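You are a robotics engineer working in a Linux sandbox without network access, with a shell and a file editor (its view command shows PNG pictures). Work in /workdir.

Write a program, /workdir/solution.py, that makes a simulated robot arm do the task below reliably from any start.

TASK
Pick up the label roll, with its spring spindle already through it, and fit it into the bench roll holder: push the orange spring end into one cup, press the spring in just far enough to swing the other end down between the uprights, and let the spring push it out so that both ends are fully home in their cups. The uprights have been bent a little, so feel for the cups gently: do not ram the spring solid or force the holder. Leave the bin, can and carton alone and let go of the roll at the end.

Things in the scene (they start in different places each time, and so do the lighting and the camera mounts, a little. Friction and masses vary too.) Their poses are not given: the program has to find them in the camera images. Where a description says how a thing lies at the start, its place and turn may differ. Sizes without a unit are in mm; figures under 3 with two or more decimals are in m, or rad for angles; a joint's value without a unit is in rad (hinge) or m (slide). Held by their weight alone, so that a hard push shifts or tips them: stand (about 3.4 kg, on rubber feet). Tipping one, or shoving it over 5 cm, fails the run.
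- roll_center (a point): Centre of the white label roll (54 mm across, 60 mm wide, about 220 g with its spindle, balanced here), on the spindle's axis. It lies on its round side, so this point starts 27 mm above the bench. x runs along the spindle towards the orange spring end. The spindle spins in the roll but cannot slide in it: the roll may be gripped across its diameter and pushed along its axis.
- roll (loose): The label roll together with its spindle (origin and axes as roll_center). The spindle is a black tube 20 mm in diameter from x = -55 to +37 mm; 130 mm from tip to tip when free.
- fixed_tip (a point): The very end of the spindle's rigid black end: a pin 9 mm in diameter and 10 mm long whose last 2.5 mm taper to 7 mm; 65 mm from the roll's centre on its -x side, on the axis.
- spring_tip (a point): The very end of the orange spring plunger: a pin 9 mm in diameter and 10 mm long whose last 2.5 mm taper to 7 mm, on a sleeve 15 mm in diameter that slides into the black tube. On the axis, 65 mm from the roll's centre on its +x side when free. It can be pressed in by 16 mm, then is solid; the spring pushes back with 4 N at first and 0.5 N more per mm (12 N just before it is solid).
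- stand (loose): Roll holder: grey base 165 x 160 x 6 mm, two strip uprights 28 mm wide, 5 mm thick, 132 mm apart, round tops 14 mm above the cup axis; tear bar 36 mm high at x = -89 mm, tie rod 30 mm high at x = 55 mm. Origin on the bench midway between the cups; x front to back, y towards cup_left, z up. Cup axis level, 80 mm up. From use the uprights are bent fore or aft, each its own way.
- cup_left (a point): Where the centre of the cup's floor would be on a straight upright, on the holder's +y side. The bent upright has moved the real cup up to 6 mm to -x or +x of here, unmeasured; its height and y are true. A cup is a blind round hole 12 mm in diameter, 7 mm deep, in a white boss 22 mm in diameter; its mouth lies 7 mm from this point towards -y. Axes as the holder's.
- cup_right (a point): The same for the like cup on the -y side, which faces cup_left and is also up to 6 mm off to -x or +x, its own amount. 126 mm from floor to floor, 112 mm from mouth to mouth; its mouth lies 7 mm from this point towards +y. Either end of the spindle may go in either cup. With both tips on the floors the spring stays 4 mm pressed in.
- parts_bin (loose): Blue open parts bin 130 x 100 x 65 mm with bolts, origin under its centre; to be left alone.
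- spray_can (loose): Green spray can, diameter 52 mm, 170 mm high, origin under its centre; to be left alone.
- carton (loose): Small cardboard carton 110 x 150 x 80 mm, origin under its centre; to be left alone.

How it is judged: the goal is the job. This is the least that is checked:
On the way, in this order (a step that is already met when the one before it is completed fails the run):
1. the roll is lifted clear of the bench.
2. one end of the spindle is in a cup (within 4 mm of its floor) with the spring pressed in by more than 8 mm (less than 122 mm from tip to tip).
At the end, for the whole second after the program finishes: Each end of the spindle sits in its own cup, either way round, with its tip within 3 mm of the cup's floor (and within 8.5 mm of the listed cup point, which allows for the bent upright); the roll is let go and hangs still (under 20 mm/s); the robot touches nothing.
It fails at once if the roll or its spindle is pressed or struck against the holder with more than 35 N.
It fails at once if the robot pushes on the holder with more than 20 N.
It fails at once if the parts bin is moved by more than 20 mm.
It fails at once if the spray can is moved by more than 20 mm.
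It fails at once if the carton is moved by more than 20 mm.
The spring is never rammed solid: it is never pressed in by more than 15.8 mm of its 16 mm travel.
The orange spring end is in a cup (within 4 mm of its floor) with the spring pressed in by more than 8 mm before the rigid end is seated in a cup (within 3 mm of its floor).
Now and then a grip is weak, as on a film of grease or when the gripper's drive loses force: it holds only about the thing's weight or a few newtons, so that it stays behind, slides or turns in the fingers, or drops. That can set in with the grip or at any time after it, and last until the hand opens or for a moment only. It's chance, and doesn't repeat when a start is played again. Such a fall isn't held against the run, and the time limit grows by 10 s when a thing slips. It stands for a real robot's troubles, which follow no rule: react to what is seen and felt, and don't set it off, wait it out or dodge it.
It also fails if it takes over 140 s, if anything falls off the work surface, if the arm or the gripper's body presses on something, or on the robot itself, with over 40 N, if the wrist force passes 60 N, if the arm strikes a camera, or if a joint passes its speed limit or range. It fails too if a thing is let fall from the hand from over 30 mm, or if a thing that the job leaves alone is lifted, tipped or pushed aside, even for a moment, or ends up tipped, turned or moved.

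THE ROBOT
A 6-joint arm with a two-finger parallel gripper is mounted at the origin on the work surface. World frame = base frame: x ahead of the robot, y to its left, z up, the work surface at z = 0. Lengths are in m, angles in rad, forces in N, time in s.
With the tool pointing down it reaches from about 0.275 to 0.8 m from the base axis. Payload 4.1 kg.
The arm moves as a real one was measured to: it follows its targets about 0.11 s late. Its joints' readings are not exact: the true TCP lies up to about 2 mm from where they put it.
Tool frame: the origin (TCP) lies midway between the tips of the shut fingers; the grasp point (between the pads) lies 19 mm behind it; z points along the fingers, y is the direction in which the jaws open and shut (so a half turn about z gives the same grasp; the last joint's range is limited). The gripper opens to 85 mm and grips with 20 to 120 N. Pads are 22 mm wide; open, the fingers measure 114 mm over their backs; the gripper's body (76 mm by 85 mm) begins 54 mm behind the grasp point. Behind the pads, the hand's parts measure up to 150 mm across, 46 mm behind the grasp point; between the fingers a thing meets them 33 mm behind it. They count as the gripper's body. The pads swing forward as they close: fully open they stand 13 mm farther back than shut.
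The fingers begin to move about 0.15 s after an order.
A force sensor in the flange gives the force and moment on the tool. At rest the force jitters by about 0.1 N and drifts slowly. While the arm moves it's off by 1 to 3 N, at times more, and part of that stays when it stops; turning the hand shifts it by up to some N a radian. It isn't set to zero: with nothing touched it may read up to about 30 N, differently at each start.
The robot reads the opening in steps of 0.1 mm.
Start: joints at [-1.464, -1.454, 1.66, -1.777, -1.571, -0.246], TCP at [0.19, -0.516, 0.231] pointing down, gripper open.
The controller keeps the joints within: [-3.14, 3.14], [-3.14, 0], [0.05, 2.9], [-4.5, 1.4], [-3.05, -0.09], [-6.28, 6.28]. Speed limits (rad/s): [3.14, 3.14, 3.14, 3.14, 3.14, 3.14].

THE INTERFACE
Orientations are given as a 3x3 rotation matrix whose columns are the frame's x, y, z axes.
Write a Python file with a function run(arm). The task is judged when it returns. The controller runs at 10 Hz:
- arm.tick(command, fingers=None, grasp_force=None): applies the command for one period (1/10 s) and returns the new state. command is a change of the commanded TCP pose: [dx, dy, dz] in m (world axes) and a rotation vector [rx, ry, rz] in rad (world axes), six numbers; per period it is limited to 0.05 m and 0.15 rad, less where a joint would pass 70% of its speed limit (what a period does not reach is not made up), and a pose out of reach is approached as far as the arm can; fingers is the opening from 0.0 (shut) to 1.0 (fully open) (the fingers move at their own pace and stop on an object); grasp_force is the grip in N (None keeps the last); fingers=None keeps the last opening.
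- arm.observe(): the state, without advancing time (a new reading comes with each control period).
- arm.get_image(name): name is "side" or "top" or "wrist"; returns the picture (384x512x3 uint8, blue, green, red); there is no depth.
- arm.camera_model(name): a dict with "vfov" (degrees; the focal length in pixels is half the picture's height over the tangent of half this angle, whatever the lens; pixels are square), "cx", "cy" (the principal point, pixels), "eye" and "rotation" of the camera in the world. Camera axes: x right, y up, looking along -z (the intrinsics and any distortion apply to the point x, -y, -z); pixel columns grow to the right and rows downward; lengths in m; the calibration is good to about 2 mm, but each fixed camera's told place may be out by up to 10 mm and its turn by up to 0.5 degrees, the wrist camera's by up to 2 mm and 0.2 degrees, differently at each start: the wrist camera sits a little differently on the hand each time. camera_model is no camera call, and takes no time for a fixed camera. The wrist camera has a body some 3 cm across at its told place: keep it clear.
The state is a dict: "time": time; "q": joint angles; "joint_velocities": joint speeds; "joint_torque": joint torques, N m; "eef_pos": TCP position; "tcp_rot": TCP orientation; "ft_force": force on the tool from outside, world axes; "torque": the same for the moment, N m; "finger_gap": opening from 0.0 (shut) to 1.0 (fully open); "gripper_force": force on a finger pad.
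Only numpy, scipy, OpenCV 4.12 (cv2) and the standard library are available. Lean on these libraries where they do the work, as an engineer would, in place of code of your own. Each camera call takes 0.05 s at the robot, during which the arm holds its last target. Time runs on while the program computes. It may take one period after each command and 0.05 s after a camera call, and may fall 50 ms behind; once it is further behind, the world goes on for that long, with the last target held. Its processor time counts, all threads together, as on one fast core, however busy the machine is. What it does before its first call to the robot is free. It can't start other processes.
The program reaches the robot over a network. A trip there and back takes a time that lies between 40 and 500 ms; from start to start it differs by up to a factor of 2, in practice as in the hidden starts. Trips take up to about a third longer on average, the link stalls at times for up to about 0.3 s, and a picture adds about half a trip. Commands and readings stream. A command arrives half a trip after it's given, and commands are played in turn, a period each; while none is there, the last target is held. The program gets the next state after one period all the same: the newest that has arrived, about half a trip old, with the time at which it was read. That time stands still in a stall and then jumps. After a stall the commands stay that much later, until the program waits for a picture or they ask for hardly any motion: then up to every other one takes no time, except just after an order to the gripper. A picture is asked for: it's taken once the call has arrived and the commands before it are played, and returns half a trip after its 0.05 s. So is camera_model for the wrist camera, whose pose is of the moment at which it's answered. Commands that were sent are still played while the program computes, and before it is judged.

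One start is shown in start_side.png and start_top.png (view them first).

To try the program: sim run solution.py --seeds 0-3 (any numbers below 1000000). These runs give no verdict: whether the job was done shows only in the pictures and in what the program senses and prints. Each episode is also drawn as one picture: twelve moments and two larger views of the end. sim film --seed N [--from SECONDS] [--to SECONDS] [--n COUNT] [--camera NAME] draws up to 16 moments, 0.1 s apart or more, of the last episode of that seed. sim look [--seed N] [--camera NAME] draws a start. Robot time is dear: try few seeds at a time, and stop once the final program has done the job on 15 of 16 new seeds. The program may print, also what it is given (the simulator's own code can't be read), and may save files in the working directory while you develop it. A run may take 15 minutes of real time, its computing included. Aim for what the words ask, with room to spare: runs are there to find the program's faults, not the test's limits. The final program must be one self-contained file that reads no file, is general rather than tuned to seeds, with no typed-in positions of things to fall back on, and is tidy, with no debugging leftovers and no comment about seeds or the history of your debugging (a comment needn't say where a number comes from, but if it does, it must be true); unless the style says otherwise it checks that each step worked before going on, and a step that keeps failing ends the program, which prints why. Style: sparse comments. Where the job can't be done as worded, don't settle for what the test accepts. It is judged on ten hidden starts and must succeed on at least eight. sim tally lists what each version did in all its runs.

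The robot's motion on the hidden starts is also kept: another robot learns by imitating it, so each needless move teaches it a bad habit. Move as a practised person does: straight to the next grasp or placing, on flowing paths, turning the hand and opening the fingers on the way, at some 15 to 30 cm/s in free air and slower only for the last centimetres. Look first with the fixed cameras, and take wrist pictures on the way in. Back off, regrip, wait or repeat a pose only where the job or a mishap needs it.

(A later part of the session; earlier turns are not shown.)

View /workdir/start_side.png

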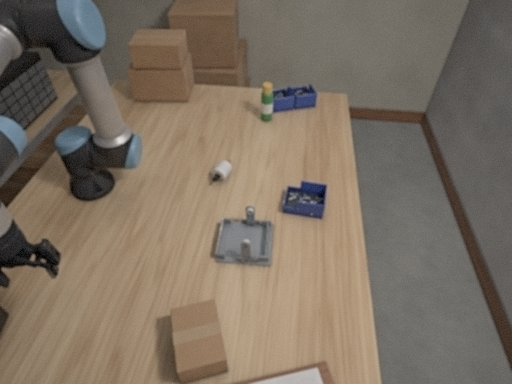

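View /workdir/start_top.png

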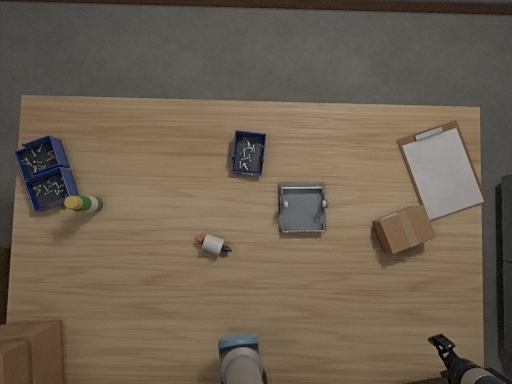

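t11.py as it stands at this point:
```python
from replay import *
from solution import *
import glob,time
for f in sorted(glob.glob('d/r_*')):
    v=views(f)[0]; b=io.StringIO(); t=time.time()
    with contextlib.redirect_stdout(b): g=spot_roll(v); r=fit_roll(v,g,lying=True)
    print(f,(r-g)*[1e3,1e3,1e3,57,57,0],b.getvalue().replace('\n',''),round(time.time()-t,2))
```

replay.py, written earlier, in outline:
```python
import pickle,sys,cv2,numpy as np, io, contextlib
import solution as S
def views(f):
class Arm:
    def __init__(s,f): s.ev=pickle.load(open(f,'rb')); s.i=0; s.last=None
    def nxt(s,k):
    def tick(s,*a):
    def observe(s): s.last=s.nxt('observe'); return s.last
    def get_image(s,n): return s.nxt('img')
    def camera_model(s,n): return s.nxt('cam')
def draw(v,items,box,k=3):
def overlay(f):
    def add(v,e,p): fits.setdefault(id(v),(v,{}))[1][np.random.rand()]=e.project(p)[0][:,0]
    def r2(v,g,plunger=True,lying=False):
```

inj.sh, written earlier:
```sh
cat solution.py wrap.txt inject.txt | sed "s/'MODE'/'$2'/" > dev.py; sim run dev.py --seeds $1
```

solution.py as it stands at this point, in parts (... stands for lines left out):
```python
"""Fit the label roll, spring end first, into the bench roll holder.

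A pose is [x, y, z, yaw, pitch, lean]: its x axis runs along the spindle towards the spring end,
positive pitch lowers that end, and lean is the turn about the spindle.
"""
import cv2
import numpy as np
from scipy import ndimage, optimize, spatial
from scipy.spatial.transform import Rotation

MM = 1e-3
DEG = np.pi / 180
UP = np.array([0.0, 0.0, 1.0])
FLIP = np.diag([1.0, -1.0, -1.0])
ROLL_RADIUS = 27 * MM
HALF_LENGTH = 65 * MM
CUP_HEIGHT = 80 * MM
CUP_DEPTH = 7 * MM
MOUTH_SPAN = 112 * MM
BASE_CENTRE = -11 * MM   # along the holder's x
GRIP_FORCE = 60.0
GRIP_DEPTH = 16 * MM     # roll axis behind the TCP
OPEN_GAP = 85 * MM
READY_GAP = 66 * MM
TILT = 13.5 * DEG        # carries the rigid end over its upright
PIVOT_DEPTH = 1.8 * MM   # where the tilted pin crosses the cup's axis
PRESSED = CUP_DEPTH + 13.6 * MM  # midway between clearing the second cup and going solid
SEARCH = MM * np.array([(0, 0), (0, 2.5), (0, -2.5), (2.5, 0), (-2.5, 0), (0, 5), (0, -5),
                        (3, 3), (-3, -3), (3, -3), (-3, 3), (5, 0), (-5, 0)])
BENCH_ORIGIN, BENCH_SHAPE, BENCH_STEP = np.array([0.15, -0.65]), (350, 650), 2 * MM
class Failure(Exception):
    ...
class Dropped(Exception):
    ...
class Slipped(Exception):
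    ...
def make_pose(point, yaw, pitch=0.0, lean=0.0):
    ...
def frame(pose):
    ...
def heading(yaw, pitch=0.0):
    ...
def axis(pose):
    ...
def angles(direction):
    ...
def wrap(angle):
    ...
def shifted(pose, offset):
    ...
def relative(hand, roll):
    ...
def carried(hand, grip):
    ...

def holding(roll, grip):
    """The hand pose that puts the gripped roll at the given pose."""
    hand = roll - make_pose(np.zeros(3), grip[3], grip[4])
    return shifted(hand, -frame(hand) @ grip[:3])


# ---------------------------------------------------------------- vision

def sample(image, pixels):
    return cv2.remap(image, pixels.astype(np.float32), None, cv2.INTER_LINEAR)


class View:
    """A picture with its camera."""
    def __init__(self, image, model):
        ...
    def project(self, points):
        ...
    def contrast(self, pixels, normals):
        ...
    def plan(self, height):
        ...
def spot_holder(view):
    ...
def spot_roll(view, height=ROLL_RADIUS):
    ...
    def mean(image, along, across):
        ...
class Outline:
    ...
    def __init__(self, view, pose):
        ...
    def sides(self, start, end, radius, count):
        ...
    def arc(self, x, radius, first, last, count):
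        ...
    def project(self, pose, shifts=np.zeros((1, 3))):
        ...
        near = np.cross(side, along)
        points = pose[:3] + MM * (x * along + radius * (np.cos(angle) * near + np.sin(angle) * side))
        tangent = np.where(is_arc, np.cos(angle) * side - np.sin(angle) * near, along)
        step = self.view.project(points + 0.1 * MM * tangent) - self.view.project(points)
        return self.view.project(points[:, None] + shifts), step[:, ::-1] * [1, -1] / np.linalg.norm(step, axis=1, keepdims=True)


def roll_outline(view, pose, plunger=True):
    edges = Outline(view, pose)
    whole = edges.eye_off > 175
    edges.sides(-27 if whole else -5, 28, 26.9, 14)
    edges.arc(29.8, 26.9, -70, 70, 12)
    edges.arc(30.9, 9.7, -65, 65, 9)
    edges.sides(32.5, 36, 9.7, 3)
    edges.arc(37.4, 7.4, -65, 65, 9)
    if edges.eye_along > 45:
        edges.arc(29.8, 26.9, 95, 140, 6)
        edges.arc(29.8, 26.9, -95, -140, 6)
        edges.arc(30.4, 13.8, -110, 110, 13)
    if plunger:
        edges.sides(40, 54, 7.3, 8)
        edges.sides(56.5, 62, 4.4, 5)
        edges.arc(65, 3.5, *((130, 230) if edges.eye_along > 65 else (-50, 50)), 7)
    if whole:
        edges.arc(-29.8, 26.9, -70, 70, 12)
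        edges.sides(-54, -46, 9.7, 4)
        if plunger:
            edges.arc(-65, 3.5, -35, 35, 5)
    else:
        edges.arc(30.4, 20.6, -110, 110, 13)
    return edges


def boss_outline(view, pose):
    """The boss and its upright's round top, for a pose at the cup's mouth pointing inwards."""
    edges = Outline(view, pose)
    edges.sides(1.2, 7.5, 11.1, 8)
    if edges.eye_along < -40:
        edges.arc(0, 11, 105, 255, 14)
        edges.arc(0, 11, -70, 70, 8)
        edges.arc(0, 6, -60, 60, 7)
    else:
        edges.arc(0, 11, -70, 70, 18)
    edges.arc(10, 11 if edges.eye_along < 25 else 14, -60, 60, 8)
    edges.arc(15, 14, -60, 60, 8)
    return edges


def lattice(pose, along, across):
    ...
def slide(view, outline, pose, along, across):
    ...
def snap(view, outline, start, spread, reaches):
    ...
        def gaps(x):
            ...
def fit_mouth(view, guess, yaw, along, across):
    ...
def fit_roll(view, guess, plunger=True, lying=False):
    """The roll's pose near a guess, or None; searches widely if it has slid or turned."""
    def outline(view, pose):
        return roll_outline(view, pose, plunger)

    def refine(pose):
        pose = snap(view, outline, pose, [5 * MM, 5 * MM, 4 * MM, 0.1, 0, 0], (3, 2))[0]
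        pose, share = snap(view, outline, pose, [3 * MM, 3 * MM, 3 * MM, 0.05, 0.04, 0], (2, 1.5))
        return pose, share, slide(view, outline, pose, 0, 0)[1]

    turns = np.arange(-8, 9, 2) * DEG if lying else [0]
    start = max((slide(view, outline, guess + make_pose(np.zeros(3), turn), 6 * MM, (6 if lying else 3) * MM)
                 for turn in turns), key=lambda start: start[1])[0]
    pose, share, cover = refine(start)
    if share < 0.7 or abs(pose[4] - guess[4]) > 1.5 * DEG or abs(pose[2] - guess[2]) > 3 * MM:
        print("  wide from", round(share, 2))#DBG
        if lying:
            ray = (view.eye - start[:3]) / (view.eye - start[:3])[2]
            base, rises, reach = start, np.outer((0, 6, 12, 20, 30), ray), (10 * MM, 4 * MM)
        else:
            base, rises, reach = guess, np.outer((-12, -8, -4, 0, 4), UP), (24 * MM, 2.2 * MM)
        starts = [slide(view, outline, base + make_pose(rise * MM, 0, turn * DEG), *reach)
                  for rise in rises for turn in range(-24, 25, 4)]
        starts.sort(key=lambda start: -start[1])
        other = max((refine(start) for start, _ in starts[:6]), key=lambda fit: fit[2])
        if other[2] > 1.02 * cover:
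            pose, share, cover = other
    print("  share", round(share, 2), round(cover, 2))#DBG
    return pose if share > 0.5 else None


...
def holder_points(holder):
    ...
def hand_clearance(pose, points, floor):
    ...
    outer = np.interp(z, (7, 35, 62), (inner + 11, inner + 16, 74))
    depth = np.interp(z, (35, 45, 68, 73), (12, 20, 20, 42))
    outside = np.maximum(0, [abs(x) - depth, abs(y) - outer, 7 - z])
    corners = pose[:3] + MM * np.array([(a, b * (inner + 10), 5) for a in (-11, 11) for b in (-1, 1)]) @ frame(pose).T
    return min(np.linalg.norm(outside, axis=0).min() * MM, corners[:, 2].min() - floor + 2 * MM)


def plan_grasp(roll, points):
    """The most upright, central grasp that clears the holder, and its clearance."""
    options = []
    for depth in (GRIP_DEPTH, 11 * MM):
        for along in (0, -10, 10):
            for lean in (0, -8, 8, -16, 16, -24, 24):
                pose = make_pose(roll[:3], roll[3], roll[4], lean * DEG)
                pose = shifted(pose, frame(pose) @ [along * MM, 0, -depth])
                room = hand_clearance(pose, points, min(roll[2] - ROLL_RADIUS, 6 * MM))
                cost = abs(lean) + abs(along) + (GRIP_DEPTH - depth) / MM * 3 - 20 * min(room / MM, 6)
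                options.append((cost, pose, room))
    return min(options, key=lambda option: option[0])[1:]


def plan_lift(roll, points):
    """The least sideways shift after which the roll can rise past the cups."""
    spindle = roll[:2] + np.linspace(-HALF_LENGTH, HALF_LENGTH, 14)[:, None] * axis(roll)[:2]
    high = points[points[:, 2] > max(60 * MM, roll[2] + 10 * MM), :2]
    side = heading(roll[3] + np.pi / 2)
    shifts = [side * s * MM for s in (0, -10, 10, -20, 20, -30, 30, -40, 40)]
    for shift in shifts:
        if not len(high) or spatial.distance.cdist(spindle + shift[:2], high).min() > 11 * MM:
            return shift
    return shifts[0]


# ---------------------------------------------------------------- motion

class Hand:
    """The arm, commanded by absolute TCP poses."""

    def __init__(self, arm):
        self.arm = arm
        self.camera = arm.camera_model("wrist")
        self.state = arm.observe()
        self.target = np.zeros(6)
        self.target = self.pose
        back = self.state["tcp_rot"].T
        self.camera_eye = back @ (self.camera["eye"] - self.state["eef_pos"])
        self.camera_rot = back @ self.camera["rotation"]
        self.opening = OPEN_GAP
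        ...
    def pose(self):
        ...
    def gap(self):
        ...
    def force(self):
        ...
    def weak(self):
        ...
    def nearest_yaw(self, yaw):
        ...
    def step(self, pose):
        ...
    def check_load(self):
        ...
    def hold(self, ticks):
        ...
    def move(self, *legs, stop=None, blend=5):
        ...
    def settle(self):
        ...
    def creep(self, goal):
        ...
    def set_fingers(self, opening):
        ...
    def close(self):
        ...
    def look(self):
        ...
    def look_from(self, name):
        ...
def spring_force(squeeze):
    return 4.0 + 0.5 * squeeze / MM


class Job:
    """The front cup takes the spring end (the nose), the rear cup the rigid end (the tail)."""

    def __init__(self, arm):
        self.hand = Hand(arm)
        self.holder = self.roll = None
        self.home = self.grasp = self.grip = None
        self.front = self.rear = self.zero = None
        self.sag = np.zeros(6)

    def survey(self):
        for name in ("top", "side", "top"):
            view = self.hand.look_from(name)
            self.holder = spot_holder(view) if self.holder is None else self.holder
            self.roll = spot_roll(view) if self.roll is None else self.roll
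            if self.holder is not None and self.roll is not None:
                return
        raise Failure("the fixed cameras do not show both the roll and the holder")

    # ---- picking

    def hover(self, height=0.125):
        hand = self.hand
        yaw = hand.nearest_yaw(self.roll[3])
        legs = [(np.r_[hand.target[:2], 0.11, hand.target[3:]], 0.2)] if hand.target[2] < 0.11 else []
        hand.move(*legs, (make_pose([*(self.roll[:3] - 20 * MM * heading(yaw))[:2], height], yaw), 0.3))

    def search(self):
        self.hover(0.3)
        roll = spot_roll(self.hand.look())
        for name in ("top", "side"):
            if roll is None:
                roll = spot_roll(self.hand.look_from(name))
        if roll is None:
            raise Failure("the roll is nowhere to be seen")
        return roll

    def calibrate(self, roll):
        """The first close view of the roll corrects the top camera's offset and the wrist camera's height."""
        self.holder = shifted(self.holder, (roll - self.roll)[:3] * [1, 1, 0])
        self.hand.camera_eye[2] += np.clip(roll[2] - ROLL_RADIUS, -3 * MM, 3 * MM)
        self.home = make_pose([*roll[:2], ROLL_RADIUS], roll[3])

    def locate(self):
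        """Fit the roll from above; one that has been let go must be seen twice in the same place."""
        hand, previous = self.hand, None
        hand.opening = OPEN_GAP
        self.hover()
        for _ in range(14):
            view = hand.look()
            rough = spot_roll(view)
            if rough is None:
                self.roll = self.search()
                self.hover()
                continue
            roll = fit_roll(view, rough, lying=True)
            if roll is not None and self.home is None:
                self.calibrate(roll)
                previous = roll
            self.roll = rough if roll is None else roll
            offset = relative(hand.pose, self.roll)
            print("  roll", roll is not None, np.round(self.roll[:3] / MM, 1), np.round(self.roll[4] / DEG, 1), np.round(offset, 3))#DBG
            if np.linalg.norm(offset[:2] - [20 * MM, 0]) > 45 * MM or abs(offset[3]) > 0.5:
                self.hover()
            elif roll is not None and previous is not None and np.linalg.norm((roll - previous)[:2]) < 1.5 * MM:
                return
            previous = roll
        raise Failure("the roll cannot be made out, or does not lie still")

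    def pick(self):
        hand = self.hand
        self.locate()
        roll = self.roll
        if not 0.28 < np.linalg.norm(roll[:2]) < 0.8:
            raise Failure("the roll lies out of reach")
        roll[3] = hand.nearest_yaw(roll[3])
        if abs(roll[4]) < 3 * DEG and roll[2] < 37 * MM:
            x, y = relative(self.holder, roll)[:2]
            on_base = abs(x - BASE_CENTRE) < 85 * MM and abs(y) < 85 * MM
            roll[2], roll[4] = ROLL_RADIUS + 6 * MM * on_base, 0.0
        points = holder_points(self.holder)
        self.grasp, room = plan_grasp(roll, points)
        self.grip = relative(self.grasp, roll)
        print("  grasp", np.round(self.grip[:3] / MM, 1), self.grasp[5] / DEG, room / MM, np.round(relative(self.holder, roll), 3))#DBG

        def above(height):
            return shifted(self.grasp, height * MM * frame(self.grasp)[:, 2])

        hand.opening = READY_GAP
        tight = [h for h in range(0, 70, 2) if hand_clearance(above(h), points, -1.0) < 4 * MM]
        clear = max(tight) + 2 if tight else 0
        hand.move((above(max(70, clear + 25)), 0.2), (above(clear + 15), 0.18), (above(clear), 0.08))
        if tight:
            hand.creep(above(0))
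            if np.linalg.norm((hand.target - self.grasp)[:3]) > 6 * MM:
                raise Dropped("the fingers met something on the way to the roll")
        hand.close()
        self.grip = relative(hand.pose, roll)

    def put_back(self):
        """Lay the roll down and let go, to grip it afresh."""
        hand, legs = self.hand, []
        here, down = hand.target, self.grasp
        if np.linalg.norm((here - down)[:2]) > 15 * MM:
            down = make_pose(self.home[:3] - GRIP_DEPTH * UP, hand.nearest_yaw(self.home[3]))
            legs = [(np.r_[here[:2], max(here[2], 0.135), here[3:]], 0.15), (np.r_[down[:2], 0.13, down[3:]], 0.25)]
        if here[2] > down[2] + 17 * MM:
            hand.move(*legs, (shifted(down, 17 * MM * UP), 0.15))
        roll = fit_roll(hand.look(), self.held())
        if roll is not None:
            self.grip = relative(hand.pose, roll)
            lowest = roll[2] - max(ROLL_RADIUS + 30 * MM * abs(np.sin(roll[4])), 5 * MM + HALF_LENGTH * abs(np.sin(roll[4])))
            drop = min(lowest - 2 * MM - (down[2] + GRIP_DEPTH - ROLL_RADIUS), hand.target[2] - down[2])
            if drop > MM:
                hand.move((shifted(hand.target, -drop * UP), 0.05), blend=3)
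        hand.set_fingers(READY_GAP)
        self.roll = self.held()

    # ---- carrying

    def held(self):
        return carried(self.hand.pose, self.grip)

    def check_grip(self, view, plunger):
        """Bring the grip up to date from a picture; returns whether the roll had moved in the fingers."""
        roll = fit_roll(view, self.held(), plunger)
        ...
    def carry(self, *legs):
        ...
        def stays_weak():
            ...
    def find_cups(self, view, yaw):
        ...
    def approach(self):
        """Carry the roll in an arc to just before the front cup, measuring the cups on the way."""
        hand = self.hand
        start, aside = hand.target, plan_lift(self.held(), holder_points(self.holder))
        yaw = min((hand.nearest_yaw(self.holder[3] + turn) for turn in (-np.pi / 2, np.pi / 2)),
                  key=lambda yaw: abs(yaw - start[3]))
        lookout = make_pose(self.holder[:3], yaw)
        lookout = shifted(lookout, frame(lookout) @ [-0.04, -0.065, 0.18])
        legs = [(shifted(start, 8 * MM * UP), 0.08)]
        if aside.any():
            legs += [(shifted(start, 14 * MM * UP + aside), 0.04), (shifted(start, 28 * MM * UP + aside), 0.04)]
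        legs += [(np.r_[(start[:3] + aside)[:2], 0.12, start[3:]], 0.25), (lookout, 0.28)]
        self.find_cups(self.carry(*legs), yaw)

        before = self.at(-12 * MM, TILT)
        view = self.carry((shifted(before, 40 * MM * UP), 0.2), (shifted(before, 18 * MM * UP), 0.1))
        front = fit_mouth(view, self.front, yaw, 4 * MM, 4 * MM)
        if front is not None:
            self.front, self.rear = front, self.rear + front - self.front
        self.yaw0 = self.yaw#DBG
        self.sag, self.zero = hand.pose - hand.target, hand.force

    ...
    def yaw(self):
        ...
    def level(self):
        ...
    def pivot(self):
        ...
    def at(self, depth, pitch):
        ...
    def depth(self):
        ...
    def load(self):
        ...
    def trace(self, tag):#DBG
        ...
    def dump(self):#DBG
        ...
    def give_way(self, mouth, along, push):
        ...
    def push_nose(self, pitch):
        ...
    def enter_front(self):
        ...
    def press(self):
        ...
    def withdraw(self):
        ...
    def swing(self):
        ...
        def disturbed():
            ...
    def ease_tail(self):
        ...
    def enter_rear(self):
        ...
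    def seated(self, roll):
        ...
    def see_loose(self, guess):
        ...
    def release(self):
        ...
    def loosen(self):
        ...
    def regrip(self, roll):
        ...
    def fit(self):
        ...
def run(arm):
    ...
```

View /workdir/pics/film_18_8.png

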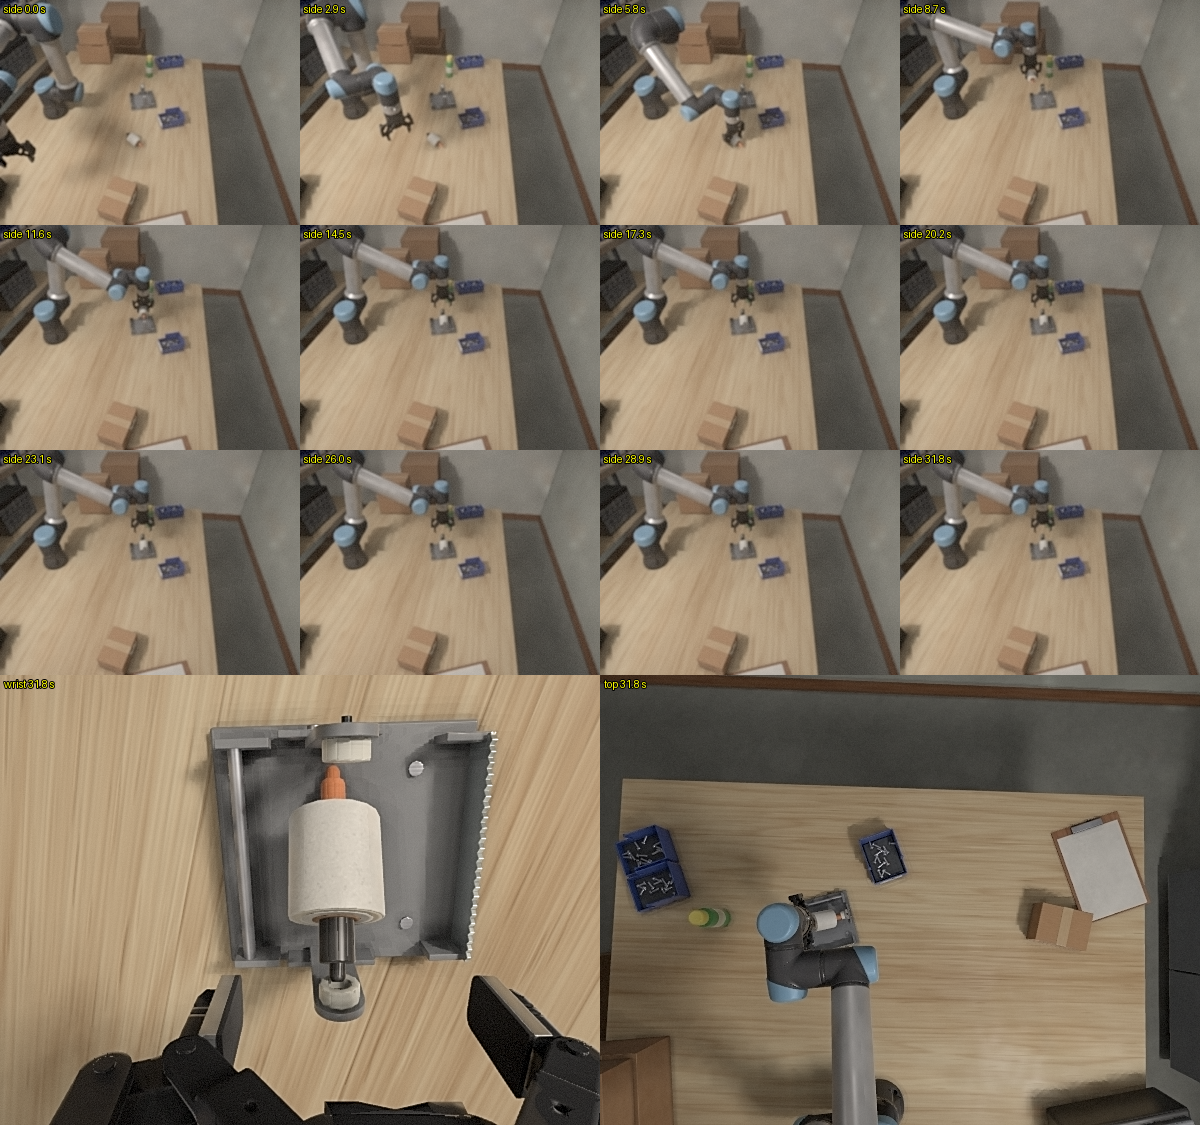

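```bash
cd /workdir; python3 - <<'E'
s=open('solution.py').read()
def rep(a,b):
    global s
    assert s.count(a)==1,(a,s.count(a)); s=s.replace(a,b)
def between(a,b,new):
    global s
    i=s.index(a); j=s.index(b,i); s=s[:i]+new+s[j:]
between("def roll_outline","def boss_outline",'''def roll_outline(view, pose, plunger=True):
    edges = Outline(view, pose)
    in_hand = edges.eye_off < 175 and np.linalg.norm(view.eye - pose[:3]) < 190 * MM
    edges.sides(-5 if in_hand else -27, 28, 26.9, 14)
    edges.arc(30.9, 9.7, -65, 65, 9)
    edges.sides(32.5, 36, 9.7, 3)
    edges.arc(37.4, 7.4, -65, 65, 9)
    for end in (1,) if in_hand else (1, -1):
        edges.arc(29.8 * end, 26.9, -70, 70, 12)
        if edges.eye_along * end > 45:
            edges.arc(29.8 * end, 26.9, 95, 140, 6)
            edges.arc(29.8 * end, 26.9, -95, -140, 6)
            edges.arc(30.4 * end, 13.8, -110, 110, 13)
    if in_hand:
        edges.arc(30.4, 20.6, -110, 110, 13)
    else:
        edges.sides(-54, -40, 9.7, 6)
    if plunger:
        edges.sides(40, 54, 7.3, 8)
        edges.sides(56.5, 62, 4.4, 5)
        edges.arc(65, 3.5, *((130, 230) if edges.eye_along > 65 else (-50, 50)), 7)
    if plunger and not in_hand:
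        edges.arc(-65, 3.5, -35, 35, 5)
    # The roll's rim hides the spindle just beyond a face that is turned away.
    front, rear = (30 + max(0, 30 - edges.eye_along * end) * 27 / (edges.eye_off - 27) for end in (1, -1))
    edges.rows = [row for row in edges.rows if row[1] > 25 or not -rear < row[0] < front]
    return edges


''')
between("        if lying:\n            ray","        starts.sort(",'''        if lying:
            ray = (view.eye - start[:3]) / (view.eye - start[:3])[2]
            base, rises, steepest, reach = start, np.outer(range(0, 37, 6), ray), 40, (16 * MM, 3 * MM)
        else:
            base, rises, steepest, reach = guess, np.outer(range(-12, 5, 4), UP), 24, (24 * MM, 2.2 * MM)
        starts = [slide(view, outline, base + make_pose(rise * MM, 0, turn * DEG), *reach)
                  for rise in rises for turn in range(-steepest, steepest + 1, 4)]
''')
rep("if share < 0.7 or abs(pose[4]","if share < 0.66 or abs(pose[4]")
between("def plan_grasp","# ---------------------------------------------------------------- motion",'''def plan_grasp(roll, points):
    """The most square and central grasp that clears the holder."""
    options = []
    for depth, along, lean, upright in product((16, 11), (0, -10, 10), (0, -8, 8, -16, 16, -24, 24), (0, 0.5, 1)):
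        pose = make_pose(roll[:3] + along * MM * axis(roll), roll[3], roll[4] * (1 - upright), lean * DEG)
        pose = shifted(pose, -depth * MM * frame(pose)[:, 2])
        room = hand_clearance(pose, points, min(roll[2] - ROLL_RADIUS, 6 * MM)) / MM
        cost = abs(lean) + abs(along) - 3 * depth + 5 * upright - 20 * min(room, 6)
        options.append((cost, pose))
        if room >= 6 and len(options) == 1:
            break
    return min(options, key=lambda option: option[0])[1]


def plan_lift(hand, roll, holder):
    """Shifts, one after the other, that bring a fallen roll out from under the cups; none if it can just rise."""
    points = holder_points(holder)
    high = points[points[:, 2] > 60 * MM, :2]
    spindle = roll[:3] + np.linspace(-HALF_LENGTH, HALF_LENGTH, 14)[:, None] * axis(roll)

    def overhead(shift):
        return spatial.distance.cdist((spindle + shift)[:, :2], high).min()

    if overhead(np.zeros(3)) > 11 * MM:
        return []
    fore, left, _ = frame(holder).T
    top = spindle[spindle[:, 2].argmax()]
    reach = (top - holder[:3]) @ left
    hooked = max(abs(reach) - MOUTH_SPAN / 2 + 3 * MM, 0) if top[2] > 62 * MM else 0.0
    unhook = -np.sign(reach) * hooked * left + 2 * MM * UP
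    shifts = [unhook + 4 * MM * UP + fore * s * MM for s in range(-50, 51, 5)]
    return [unhook, max(shifts, key=lambda shift: min(overhead(shift), 12 * MM) - 0.02 * np.linalg.norm(shift)
                        + min(hand_clearance(shifted(hand, shift), points, 0.0), 4 * MM) * 3)]


''')
rep("import cv2\n","from itertools import product\n\nimport cv2\n")
rep("self.grasp, room = plan_grasp(","self.grasp = plan_grasp(")
rep("self.grasp[5] / DEG, room / MM,","self.grasp[4:] / DEG, hand_clearance(self.grasp, points, 0) / MM,")
rep("start, aside = hand.target, plan_lift(self.held(), holder_points(self.holder))","start = hand.target")
between("        legs = [(shifted(start, 8 * MM * UP), 0.08)]","        self.find_cups(self.carry",'''        legs = [(shifted(start, shift), 0.02) for shift in plan_lift(start, self.held(), self.holder)]
        clear = legs[-1][0] if legs else start
        legs += [(shifted(clear, 8 * MM * UP), 0.04 if legs else 0.08),
                 (np.r_[clear[:2], max(0.12, clear[2] + 0.09), clear[3:]], 0.25), (lookout, 0.28)]
''')
between("    def put_back(","    # ---- carrying",'''    def put_back(self):
        """Lay the roll down, letting go just above where it will rest, to grip it afresh."""
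        hand, legs = self.hand, []
        here, down = hand.target, self.grasp
        if np.linalg.norm((here - down)[:2]) > 15 * MM:
            down = make_pose(self.home[:3] - GRIP_DEPTH * UP, hand.nearest_yaw(self.home[3]))
            legs = [(np.r_[here[:2], max(here[2], 0.135), here[3:]], 0.15), (np.r_[down[:2], 0.13, down[3:]], 0.25)]
        floor = down[2] + GRIP_DEPTH - ROLL_RADIUS
        # The roll may hang lower in the fingers than was last seen.
        over = shifted(down, (floor + 16 * MM - lowest(carried(down, self.grip))) * UP)
        if here[2] > over[2]:
            hand.move(*legs, (over, 0.15))
        roll = fit_roll(hand.look(), self.held())
        if roll is not None:
            self.grip = relative(hand.pose, roll)
            drop = min(lowest(roll) - floor - 2.5 * MM, hand.target[2] - down[2])
            if drop > MM:
                hand.move((shifted(hand.target, -drop * UP), 0.05), blend=3)
        hand.set_fingers(READY_GAP)
        self.roll = self.held()

''')
rep('''# ---------------------------------------------------------------- vision
''','''def lowest(roll):
    """Height of the roll's lowest point."""
    slope = abs(np.sin(roll[4]))
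    return roll[2] - max(ROLL_RADIUS * np.cos(roll[4]) + 30 * MM * slope, 4 * MM + HALF_LENGTH * slope)


# ---------------------------------------------------------------- vision
''')
rep("        for _ in range(14):\n            view = hand.look()","        for _ in range(10):\n            view = hand.look()")
open('solution.py','w').write(s)
E
python3 t11.py | cut -c1-140; cat > t12.py <<'E'
from replay import *
from solution import *
import time
V=views('d/r_53657_0.pk'); ims=[]
for v in V[3:7]:
    t=time.time(); g=spot_roll(v); r=fit_roll(v,g,lying=True); print(r*[1e3,1e3,1e3,57,57,0],time.time()-t)
    ims.append(draw(v,[roll_outline(v,r).project(r)[0][:,0]],(210,30,360,300)))
cv2.imwrite('m.png',np.hstack(ims))
E
python3 t12.py
```

View /workdir/m.png

```text
d/r_50136_0.pk [0.6  3.02 0.35 4.34 0.42 0.  ]   spot 0.66 0.87 0.95 0.79 0.0  share 0.8 0.71 0.12
d/r_50327_0.pk [ 1.    0.46 -0.99  0.48  0.04  0.  ]   spot 0.72 0.91 1.0 0.8 0.0  share 0.79 0.64 0.1
d/r_50327_1.pk [ 0.98  0.56 -0.51  0.64  0.01  0.  ]   spot 0.71 0.9 1.0 0.79 0.0  share 0.85 0.65 0.09
d/r_50664_0.pk [-0.26  0.63 -2.13  0.22  0.24  0.  ]   spot 0.65 0.92 1.0 0.71 0.0  share 0.77 0.66 0.1
d/r_51703_0.pk [-0.51  2.53 -1.03 -0.79  0.21  0.  ]   spot 0.72 0.92 1.0 0.78 0.0  share 0.79 0.69 0.1
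d/r_51711_0.pk [-2.03 -0.36 -1.06  1.23  0.16  0.  ]   spot 0.71 0.9 1.0 0.79 0.0  share 0.83 0.71 0.07
d/r_51804_0.pk [ 0.    0.35 -0.52 -0.94 -0.08  0.  ]   spot 0.82 0.92 1.0 0.88 0.0  share 0.85 0.68 0.07
d/r_52661_0.pk [ 1.54  0.97 -0.09 -0.27  0.21  0.  ]   spot 0.75 0.9 1.0 0.83 0.0  share 0.82 0.73 0.07
d/r_52661_1.pk [ 1.64  1.03 -0.23 -0.18  0.17  0.  ]   spot 0.76 0.91 1.0 0.84 0.0  share 0.79 0.72 0.08
d/r_53166_0.pk [ 2.91 -0.8   0.51 -1.27 -0.25  0.  ]   spot 0.78 0.88 1.0 0.88 0.0  share 0.84 0.72 0.08
d/r_53657_0.pk [ 2.24 -3.46  0.7   1.29 -0.28  0.  ]   spot 0.7 0.88 1.0 0.8 0.0  share 0.87 0.73 0.08
d/r_54161_0.pk [ 1.35 -0.71 -0.72 -3.36 -0.18  0.  ]   spot 0.74 0.89 1.0 0.82 0.0  share 0.74 0.63 0.08
d/r_54222_0.pk [-1.84  0.02  1.54  1.99 -0.37  0.  ]   spot 0.69 0.82 1.0 0.84 0.0  share 0.81 0.69 0.09
d/r_54222_1.pk [-1.81 -0.01  1.59  1.96 -0.33  0.  ]   spot 0.69 0.82 1.0 0.83 0.0  share 0.81 0.69 0.09
  spot 0.36 0.93 1.0 0.87 0.91
  wide from 0.36
  share 0.77 0.76
[537.9  173.55  45.66 282.36  31.95   0.  ] 0.9400374889373779
  spot 0.36 0.92 1.0 0.86 0.91
  wide from 0.4
  share 0.75 0.76
[537.86 173.62  45.91 282.53  32.11   0.  ] 0.894087553024292
  spot 0.37 0.92 1.0 0.87 0.91
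  wide from 0.42
  share 0.71 0.75
[537.85 173.61  45.88 282.61  32.01   0.  ] 0.8309364318847656
  spot 0.37 0.93 1.0 0.87 0.91
  wide from 0.44
  share 0.77 0.75
[538.02 173.27  46.44 282.79  30.08   0.  ] 1.0276265144348145
```

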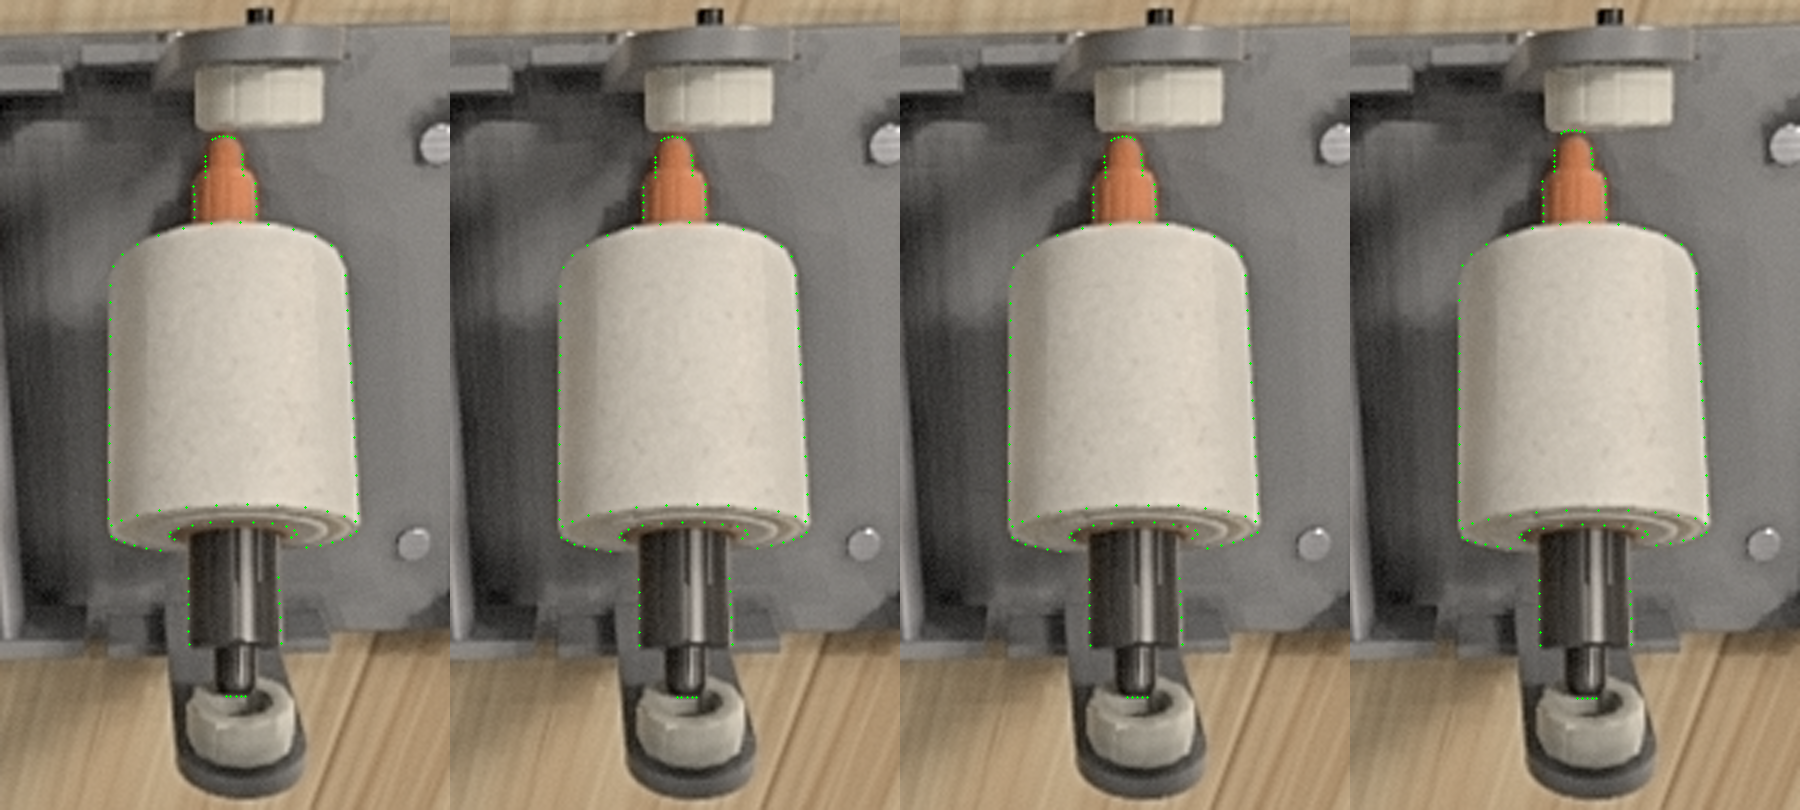

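```bash
cd /workdir; python3 - <<'E'
s=open('solution.py').read()
def rep(a,b):
    global s
    assert s.count(a)==1,(a,s.count(a)); s=s.replace(a,b)
rep('''        if np.linalg.norm((here - down)[:2]) > 15 * MM:
''','''        if np.linalg.norm((here - down)[:2]) > 15 * MM or self.roll[2] > ROLL_RADIUS:
''')
rep('''                 (np.r_[clear[:2], max(0.12, clear[2] + 0.09), clear[3:]], 0.25), (lookout, 0.28)]
        self.find_cups(self.carry(*legs), yaw)
''','''                 (np.r_[clear[:2], max(0.12, clear[2] + 0.1), clear[3:]], 0.25)]
        if abs(self.grip[4]) > 6 * DEG:
            hand.move(*legs)
            raise Slipped("it could only be gripped aslant")
        self.find_cups(self.carry(*legs, (lookout, 0.28)), yaw)
''')
open('solution.py','w').write(s)
E
f(){ grep -v "drawn\|spot\|mouth\|wide\|span\|1 run" | cut -c1-420; }
sh inj.sh 8 enter_front:0:58:4 | f;  sh inj.sh 9 enter_front:13:53.9:999 | f; sh inj.sh 10 swing:5:53.9:999 | f
```

```text
seed 8: ran (61.13 s, 5.72 s of it while the program computed)
  peaks (forces smoothed over 0.04 s; joint_speed as a share of its limit): {'wrist_N': 25.74, 'joint_speed': 0.31}
  printed:
      share 0.86 0.73
      roll True [ 542.8 -184.    27.8] -0.3 [ 0.014  0.001 -0.097  0.023 -0.005  0.   ]
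      grasp [ 0.  0. 16.] [0. 0.] 18.0 [-0.098 -0.34   0.027 -0.972 -0.     0.   ]
      share 0.87 0.72
      grip [-0.4 -0.1 12.2] [-0.   0.2] was [-0.3 -0.  15.6] [-0.   0.1]
      share 0.87 0.76
      grip [-0.8 -0.2 11.7] [-0.5  0.5] was [-0.4 -0.1 12.2] [-0.   0.2]
    Picking the roll up again: the fingers are empty.
      share 0.45 0.57
      roll False [540.1 177.5  27. ] 0.0 [ 0.024  0.003 -0.098 -0.    -0.     0.   ]
      share 0.48 0.6
      roll False [540.1 177.5  27. ] 0.0 [ 0.024  0.003 -0.098 -0.     0.     0.   ]
      share 0.5 0.61
      roll False [540.1 177.5  27. ] 0.0 [ 0.024  0.003 -0.098 -0.     0.     0.   ]
      share 0.47 0.61
      roll False [540.1 177.5  27. ] 0.0 [ 0.024  0.003 -0.098 -0.    -0.     0.   ]
      share 0.49 0.63
      roll False [540.1 177.5  27. ] 0.0 [ 0.024  0.003 -0.098 -0.     0.     0.   ]
      share 0.5 0.63
      roll False [540.1 177.5  27. ] 0.0 [ 0.024  0.003 -0.098 -0.     0.     0.   ]
      share 0.77 0.75
      roll True [537.8 173.4  44.5] 31.7 [ 0.028  0.    -0.08  -0.001  0.553  0.   ]
      share 0.79 0.75
      roll True [538.  173.   45.2] 30.6 [ 0.028  0.    -0.08   0.003  0.535  0.   ]
      grasp [ 0.  0. 16.] [0. 0.] 7.431986412940628 [ 1.00e-03  2.00e-03  4.50e-02 -1.62e+00  5.35e-01  0.00e+00]
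    Laying the roll down: it could only be gripped aslant.
      share 0.87 0.74
      share 0.88 0.72
      roll True [ 525.2 -171.5   26.6] -0.2 [-0.001 -0.001 -0.098  0.003 -0.004  0.   ]
      share 0.85 0.72
      roll True [ 525.6 -171.7   27.2] -0.2 [-0.001 -0.001 -0.098  0.003 -0.004  0.   ]
      grasp [ 0.  0. 16.] [0. 0.] 18.0 [-0.112 -0.324  0.027 -0.977 -0.     0.   ]
    Laying the roll down: the grip has gone weak.
    Picking the roll up again: the fingers are empty.
      share 0.81 0.73
      roll True [ 524.8 -172.5   27.2] -0.0 [ 0.019 -0.001 -0.098 -0.003 -0.     0.   ]
      share 0.84 0.74
      roll True [ 524.9 -172.5   27.1] -0.3 [ 0.019 -0.001 -0.098 -0.003 -0.005  0.   ]
      grasp [ 0.  0. 16.] [0. 0.] 18.0 [-0.113 -0.325  0.027 -0.981 -0.     0.   ]
      share 0.84 0.71
      grip [-0.6 -0.3 15.3] [ 0.1 -0. ] was [-0.3 -0.1 15.6] [-0.   0.1]
      share 0.88 0.76
      grip [-0.9 -0.3 15. ] [-0.4  0.1] was [-0.6 -0.3 15.6] [0.1 0.1]
        53.2 -15.5(-0.2 -0.3 0.5) -14.4(0.2 0.1 1.6) -11.9(-1.3 0.2 3.3) -8.9(0.0 0.1 3.2) -5.8(-0.4 0.1 1.8) -3.7(-0.4 -0.3 2.3) -15.1(-0.3 -0.1 0.5) -14.1(-0.6 -0.4 0.2) -11.6(-1.1 0.2 -0.4) -8.7(0.7 -0.8 -0.0) -5.7(-0.4 0.4 0.2) -3.6(-0.4 -0.3 -0.8) -2.1(0.1 0.2 -0.3) -0.7(0.5 0.0 -0.2) 0.7(-0.2 -0.4 -0.6) 2.1(-0.9 -0.2 -0.6) 3.5(-0.8 0.0 -0.3) 4.9(-0.5 -0.3 -0.2) 6.2(-4.0 -0.2 0.2) 7.3(-5.4 0.3 -0.2) 8.6(-5.8 -0.
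      share 0.73 0.73
      grip [-0.7 -0.1 15.4] [-0.2 -0.1] was [-0.9 -0.3 15.6] [-0.4  0.1]
      pressed 12.654518003166139 [-10.6  -0.1  -0. ] False False
      place [12.2  0.1 11. ] [ 0.04 13.62] vs vision 0.04 felt 0.0
        56.9 s19.7(-10.4 0.3 0.2) s19.6(-10.7 0.2 0.0) s19.6(-10.6 -0.0 0.2) s19.7(-10.7 -0.0 0.1) s19.6(-10.5 -0.2 0.0) s19.7(-10.2 0.1 0.0) s19.7(-10.6 0.5 0.0) s19.7(-10.9 0.0 0.5) s19.7(-10.3 0.7 0.7) s19.6(-9.6 1.3 0.4) 19.6(-9.6 1.3 0.4) 19.6(-11.0 1.2 -0.2) 19.5(-11.3 0.9 0.1) 19.4(-10.6 0.8 -0.3) 19.3(-10.9 1.5 -0.3) 19.3(-10.1 1.1 -0.2) 19.0(-10.3 0.8 -0.3) 18.5(-10.3 1.4 -0.6) 18.0(-10.0 1.1 -0.2) 17.4(-9.7
      share 0.76 0.77
      place [1.9 0.  0.1] [0.68 0.91] vs vision 0.68 felt 0.0
    The roll hangs in both cups.
    saved d/r_53657_1.pk
seed 9: ran (27.21 s, 0.71 s of it while the program computed)
  peaks (forces smoothed over 0.04 s; joint_speed as a share of its limit): {'wrist_N': 11.95, 'joint_speed': 0.4}
  printed:
      share 0.8 0.66
      roll True [567.6 270.2  27.9] -0.3 [ 0.009  0.003 -0.097 -0.008 -0.006  0.   ]
      grasp [ 0.  0. 16.] [0. 0.] 18.0 [ 0.152  0.375  0.027  0.288 -0.     0.   ]
      share 0.91 0.74
      grip [-1.2 -2.2 14.5] [ 0.4 -0.9] was [-0.2 -0.1 15.6] [-0.  0.]
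      share 0.91 0.73
      grip [-1.  -2.1 14.7] [ 0.4 -0.9] was [-1.2 -2.2 15.6] [0.4 0. ]
        13.9 -13.6(0.3 -0.6 0.1) -10.9(-0.2 -0.8 0.2) -7.9(0.1 0.5 0.1) -5.0(-0.2 -0.2 0.3) -3.2(-0.1 -0.4 -0.3) -1.7(-0.3 -0.5 0.1) -0.3(-1.0 0.2 -0.2) 1.1(-0.9 -0.2 -0.3) 2.5(-0.1 0.3 -0.2) 3.9(-0.3 -0.3 -0.4) 5.3(-0.1 -0.4 -0.4) 6.5(-3.8 -0.5 -0.9) 7.5(-5.0 -0.3 -0.4) 8.9(-1.2 -0.3 2.3)
      share 0.88 0.74
      grip [-12.8  -1.7  10.7] [ 0.  -2.1] was [-1.1 -2.1 15.6] [0.4 0. ]
      pressed -3.895590782356812 [-1.4 -0.2  2. ] True True
      place [-4.4  0.4 10.2] [-0.33 11.41] vs vision -0.33 felt 0.0
      share 0.89 0.71
      place [-4.8  0.2  9.8] [-0.   11.16] vs vision -0.0 felt 0.0
      share 0.92 0.75
      share 0.94 0.74
      grip [ 0.2 -2.1 15.8] [0.5 0.1] was [ 0.3 -1.9 16.2] [0.4 0.1]
      pressed -3.8022560546874145 [-1.3 -0.5  4.2] False False
      place [-4.4  0.1 10.2] [ 0.02 11.39] vs vision 0.02 felt 0.0
      share 0.92 0.74
      grip [-0.  -2.1 15.5] [0.5 0.5] was [ 0.2 -1.9 16.2] [0.4 0.1]
      pressed 12.227588319303702 [-10.4   1.3  -2.6] False False
      place [12.3  0.2 11.3] [-0.05 13.64] vs vision -0.05 felt 0.0
        23.4 s19.2(-10.5 1.3 -2.6) s19.2(-10.5 1.3 -2.5) s19.2(-10.4 1.3 -2.6) s19.2(-10.4 1.6 -2.9) s19.3(-10.4 1.9 -2.4) s19.4(-10.1 1.8 -2.5) s19.5(-9.6 1.8 -3.2) s19.6(-9.3 1.6 -2.7) s19.6(-10.2 1.2 -2.3) s19.6(-9.6 1.1 -2.3) 19.6(-9.6 1.1 -2.3) 19.5(-10.2 0.8 -2.5) 19.4(-10.4 0.9 -1.8) 19.4(-10.1 0.7 -2.4) 19.4(-9.6 1.1 -2.4) 19.0(-9.8 0.8 -2.6) 18.4(-9.3 0.3 -2.5) 17.9(-9.2 0.3 -2.3) 17.3(-9.1 0.3 -2.4) 16.7(-8
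      share 0.9 0.73
      place [ 1.6 -0.  -0.9] [0.14 0.37] vs vision 0.14 felt 0.0
    The roll hangs in both cups.
    saved d/r_51913_0.pk
seed 10: ran (26.34 s, 0.78 s of it while the program computed)
  peaks (forces smoothed over 0.04 s; joint_speed as a share of its limit): {'wrist_N': 11.4, 'joint_speed': 0.44}
  printed:
      share 0.85 0.71
      roll True [ 558.8 -276.4   26.4] -0.1 [ 0.021  0.007 -0.099 -0.117 -0.002  0.   ]
      grasp [ 0.  0. 16.] [0. 0.] 18.0 [ 0.201 -0.329  0.027 -2.369 -0.     0.   ]
      share 0.85 0.72
      grip [-0.5  0.  14.7] [0.2 0.2] was [ 0.1 -0.2 15.6] [ 0. -0.]
      share 0.81 0.74
      grip [-0.1  0.3 15.3] [-0.1  0.2] was [-0.5  0.  15.6] [ 0.2 -0. ]
        12.8 -13.5(-0.1 0.0 0.9) -10.7(0.1 0.3 -0.7) -7.5(0.8 0.7 0.1) -4.8(0.2 0.2 -0.2) -3.0(0.1 0.5 -0.1) -1.5(0.0 0.8 -0.0) -0.1(0.1 0.3 -0.3) 1.3(0.2 0.1 -0.5) 2.7(0.1 -0.1 -0.2) 4.1(-0.5 0.6 -0.7) 5.5(-0.3 0.5 -0.2) 6.6(-3.7 0.4 -0.1) 7.9(-3.9 0.3 -0.5) 9.2(-5.0 0.7 0.4) 10.5(-5.5 0.1 0.2) 11.9(-6.8 0.4 -0.7) 13.2(-7.3 0.8 -0.1) 14.6(-8.1 1.1 -0.2)
      share 0.79 0.69
      grip [-0.3  0.3 15.4] [-0.   0.4] was [-0.1  0.3 15.6] [-0.1 -0. ]
      pressed 12.454670565916402 [-10.4   0.7  -0.5] False False
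      place [11.8  0.  11.2] [ 0.05 13.63] vs vision 0.05 felt 0.0
      share 0.77 0.7
      grip [-3.8  0.2 20.4] [0.3 6.1] was [-0.3  0.3 15.6] [-0.1 -0. ]
      pressed 9.799872276834268 [ 0.1 -0.1  1.9] True True
      place [8. 0. 5.] [0.39 6.14] vs vision 0.39 felt 0.0
      share 0.76 0.7
      place [7.9 0.  4.8] [0.23 6.1 ] vs vision 0.23 felt 0.0
      share 0.7 0.68
      share 0.76 0.69
      grip [-0.1  0.4 16.1] [0.2 0.6] was [-0.   0.4 16.1] [0.1 0.5]
      pressed 12.6210070964665 [-9.5  0.9 -1.6] False False
      place [12.   0.1 11.2] [ 0.06 13.63] vs vision 0.06 felt 0.0
        22.6 s19.5(-10.4 0.8 -0.5) s19.4(-10.4 0.6 -0.3) s19.4(-10.4 0.7 -0.6) s19.4(-10.8 0.8 -0.6) s19.5(-10.3 0.5 -0.3) s19.6(-10.3 0.6 -0.8) s19.7(-9.8 0.8 -1.2) s19.8(-10.3 -0.0 -1.4) s19.8(-9.7 0.7 -1.9) s20.2(0.9 0.2 2.0) s19.6(-9.8 1.0 -1.4) s19.6(-9.5 1.2 -1.4) s19.6(-9.7 1.2 -1.4) s19.6(-9.6 1.0 -1.3) s19.7(-9.9 1.7 -0.9) s19.8(-9.3 1.2 -0.8) s19.8(-9.3 1.7 -2.0) s19.8(-9.2 1.8 -2.0) s19.8(-9.1 1.2 -2.7) s1
      share 0.77 0.73
      place [ 1.3  0.7 -0.6] [-0.24  0.87] vs vision -0.24 felt 0.0
    The roll hangs in both cups.
    saved d/r_54341_0.pk
```

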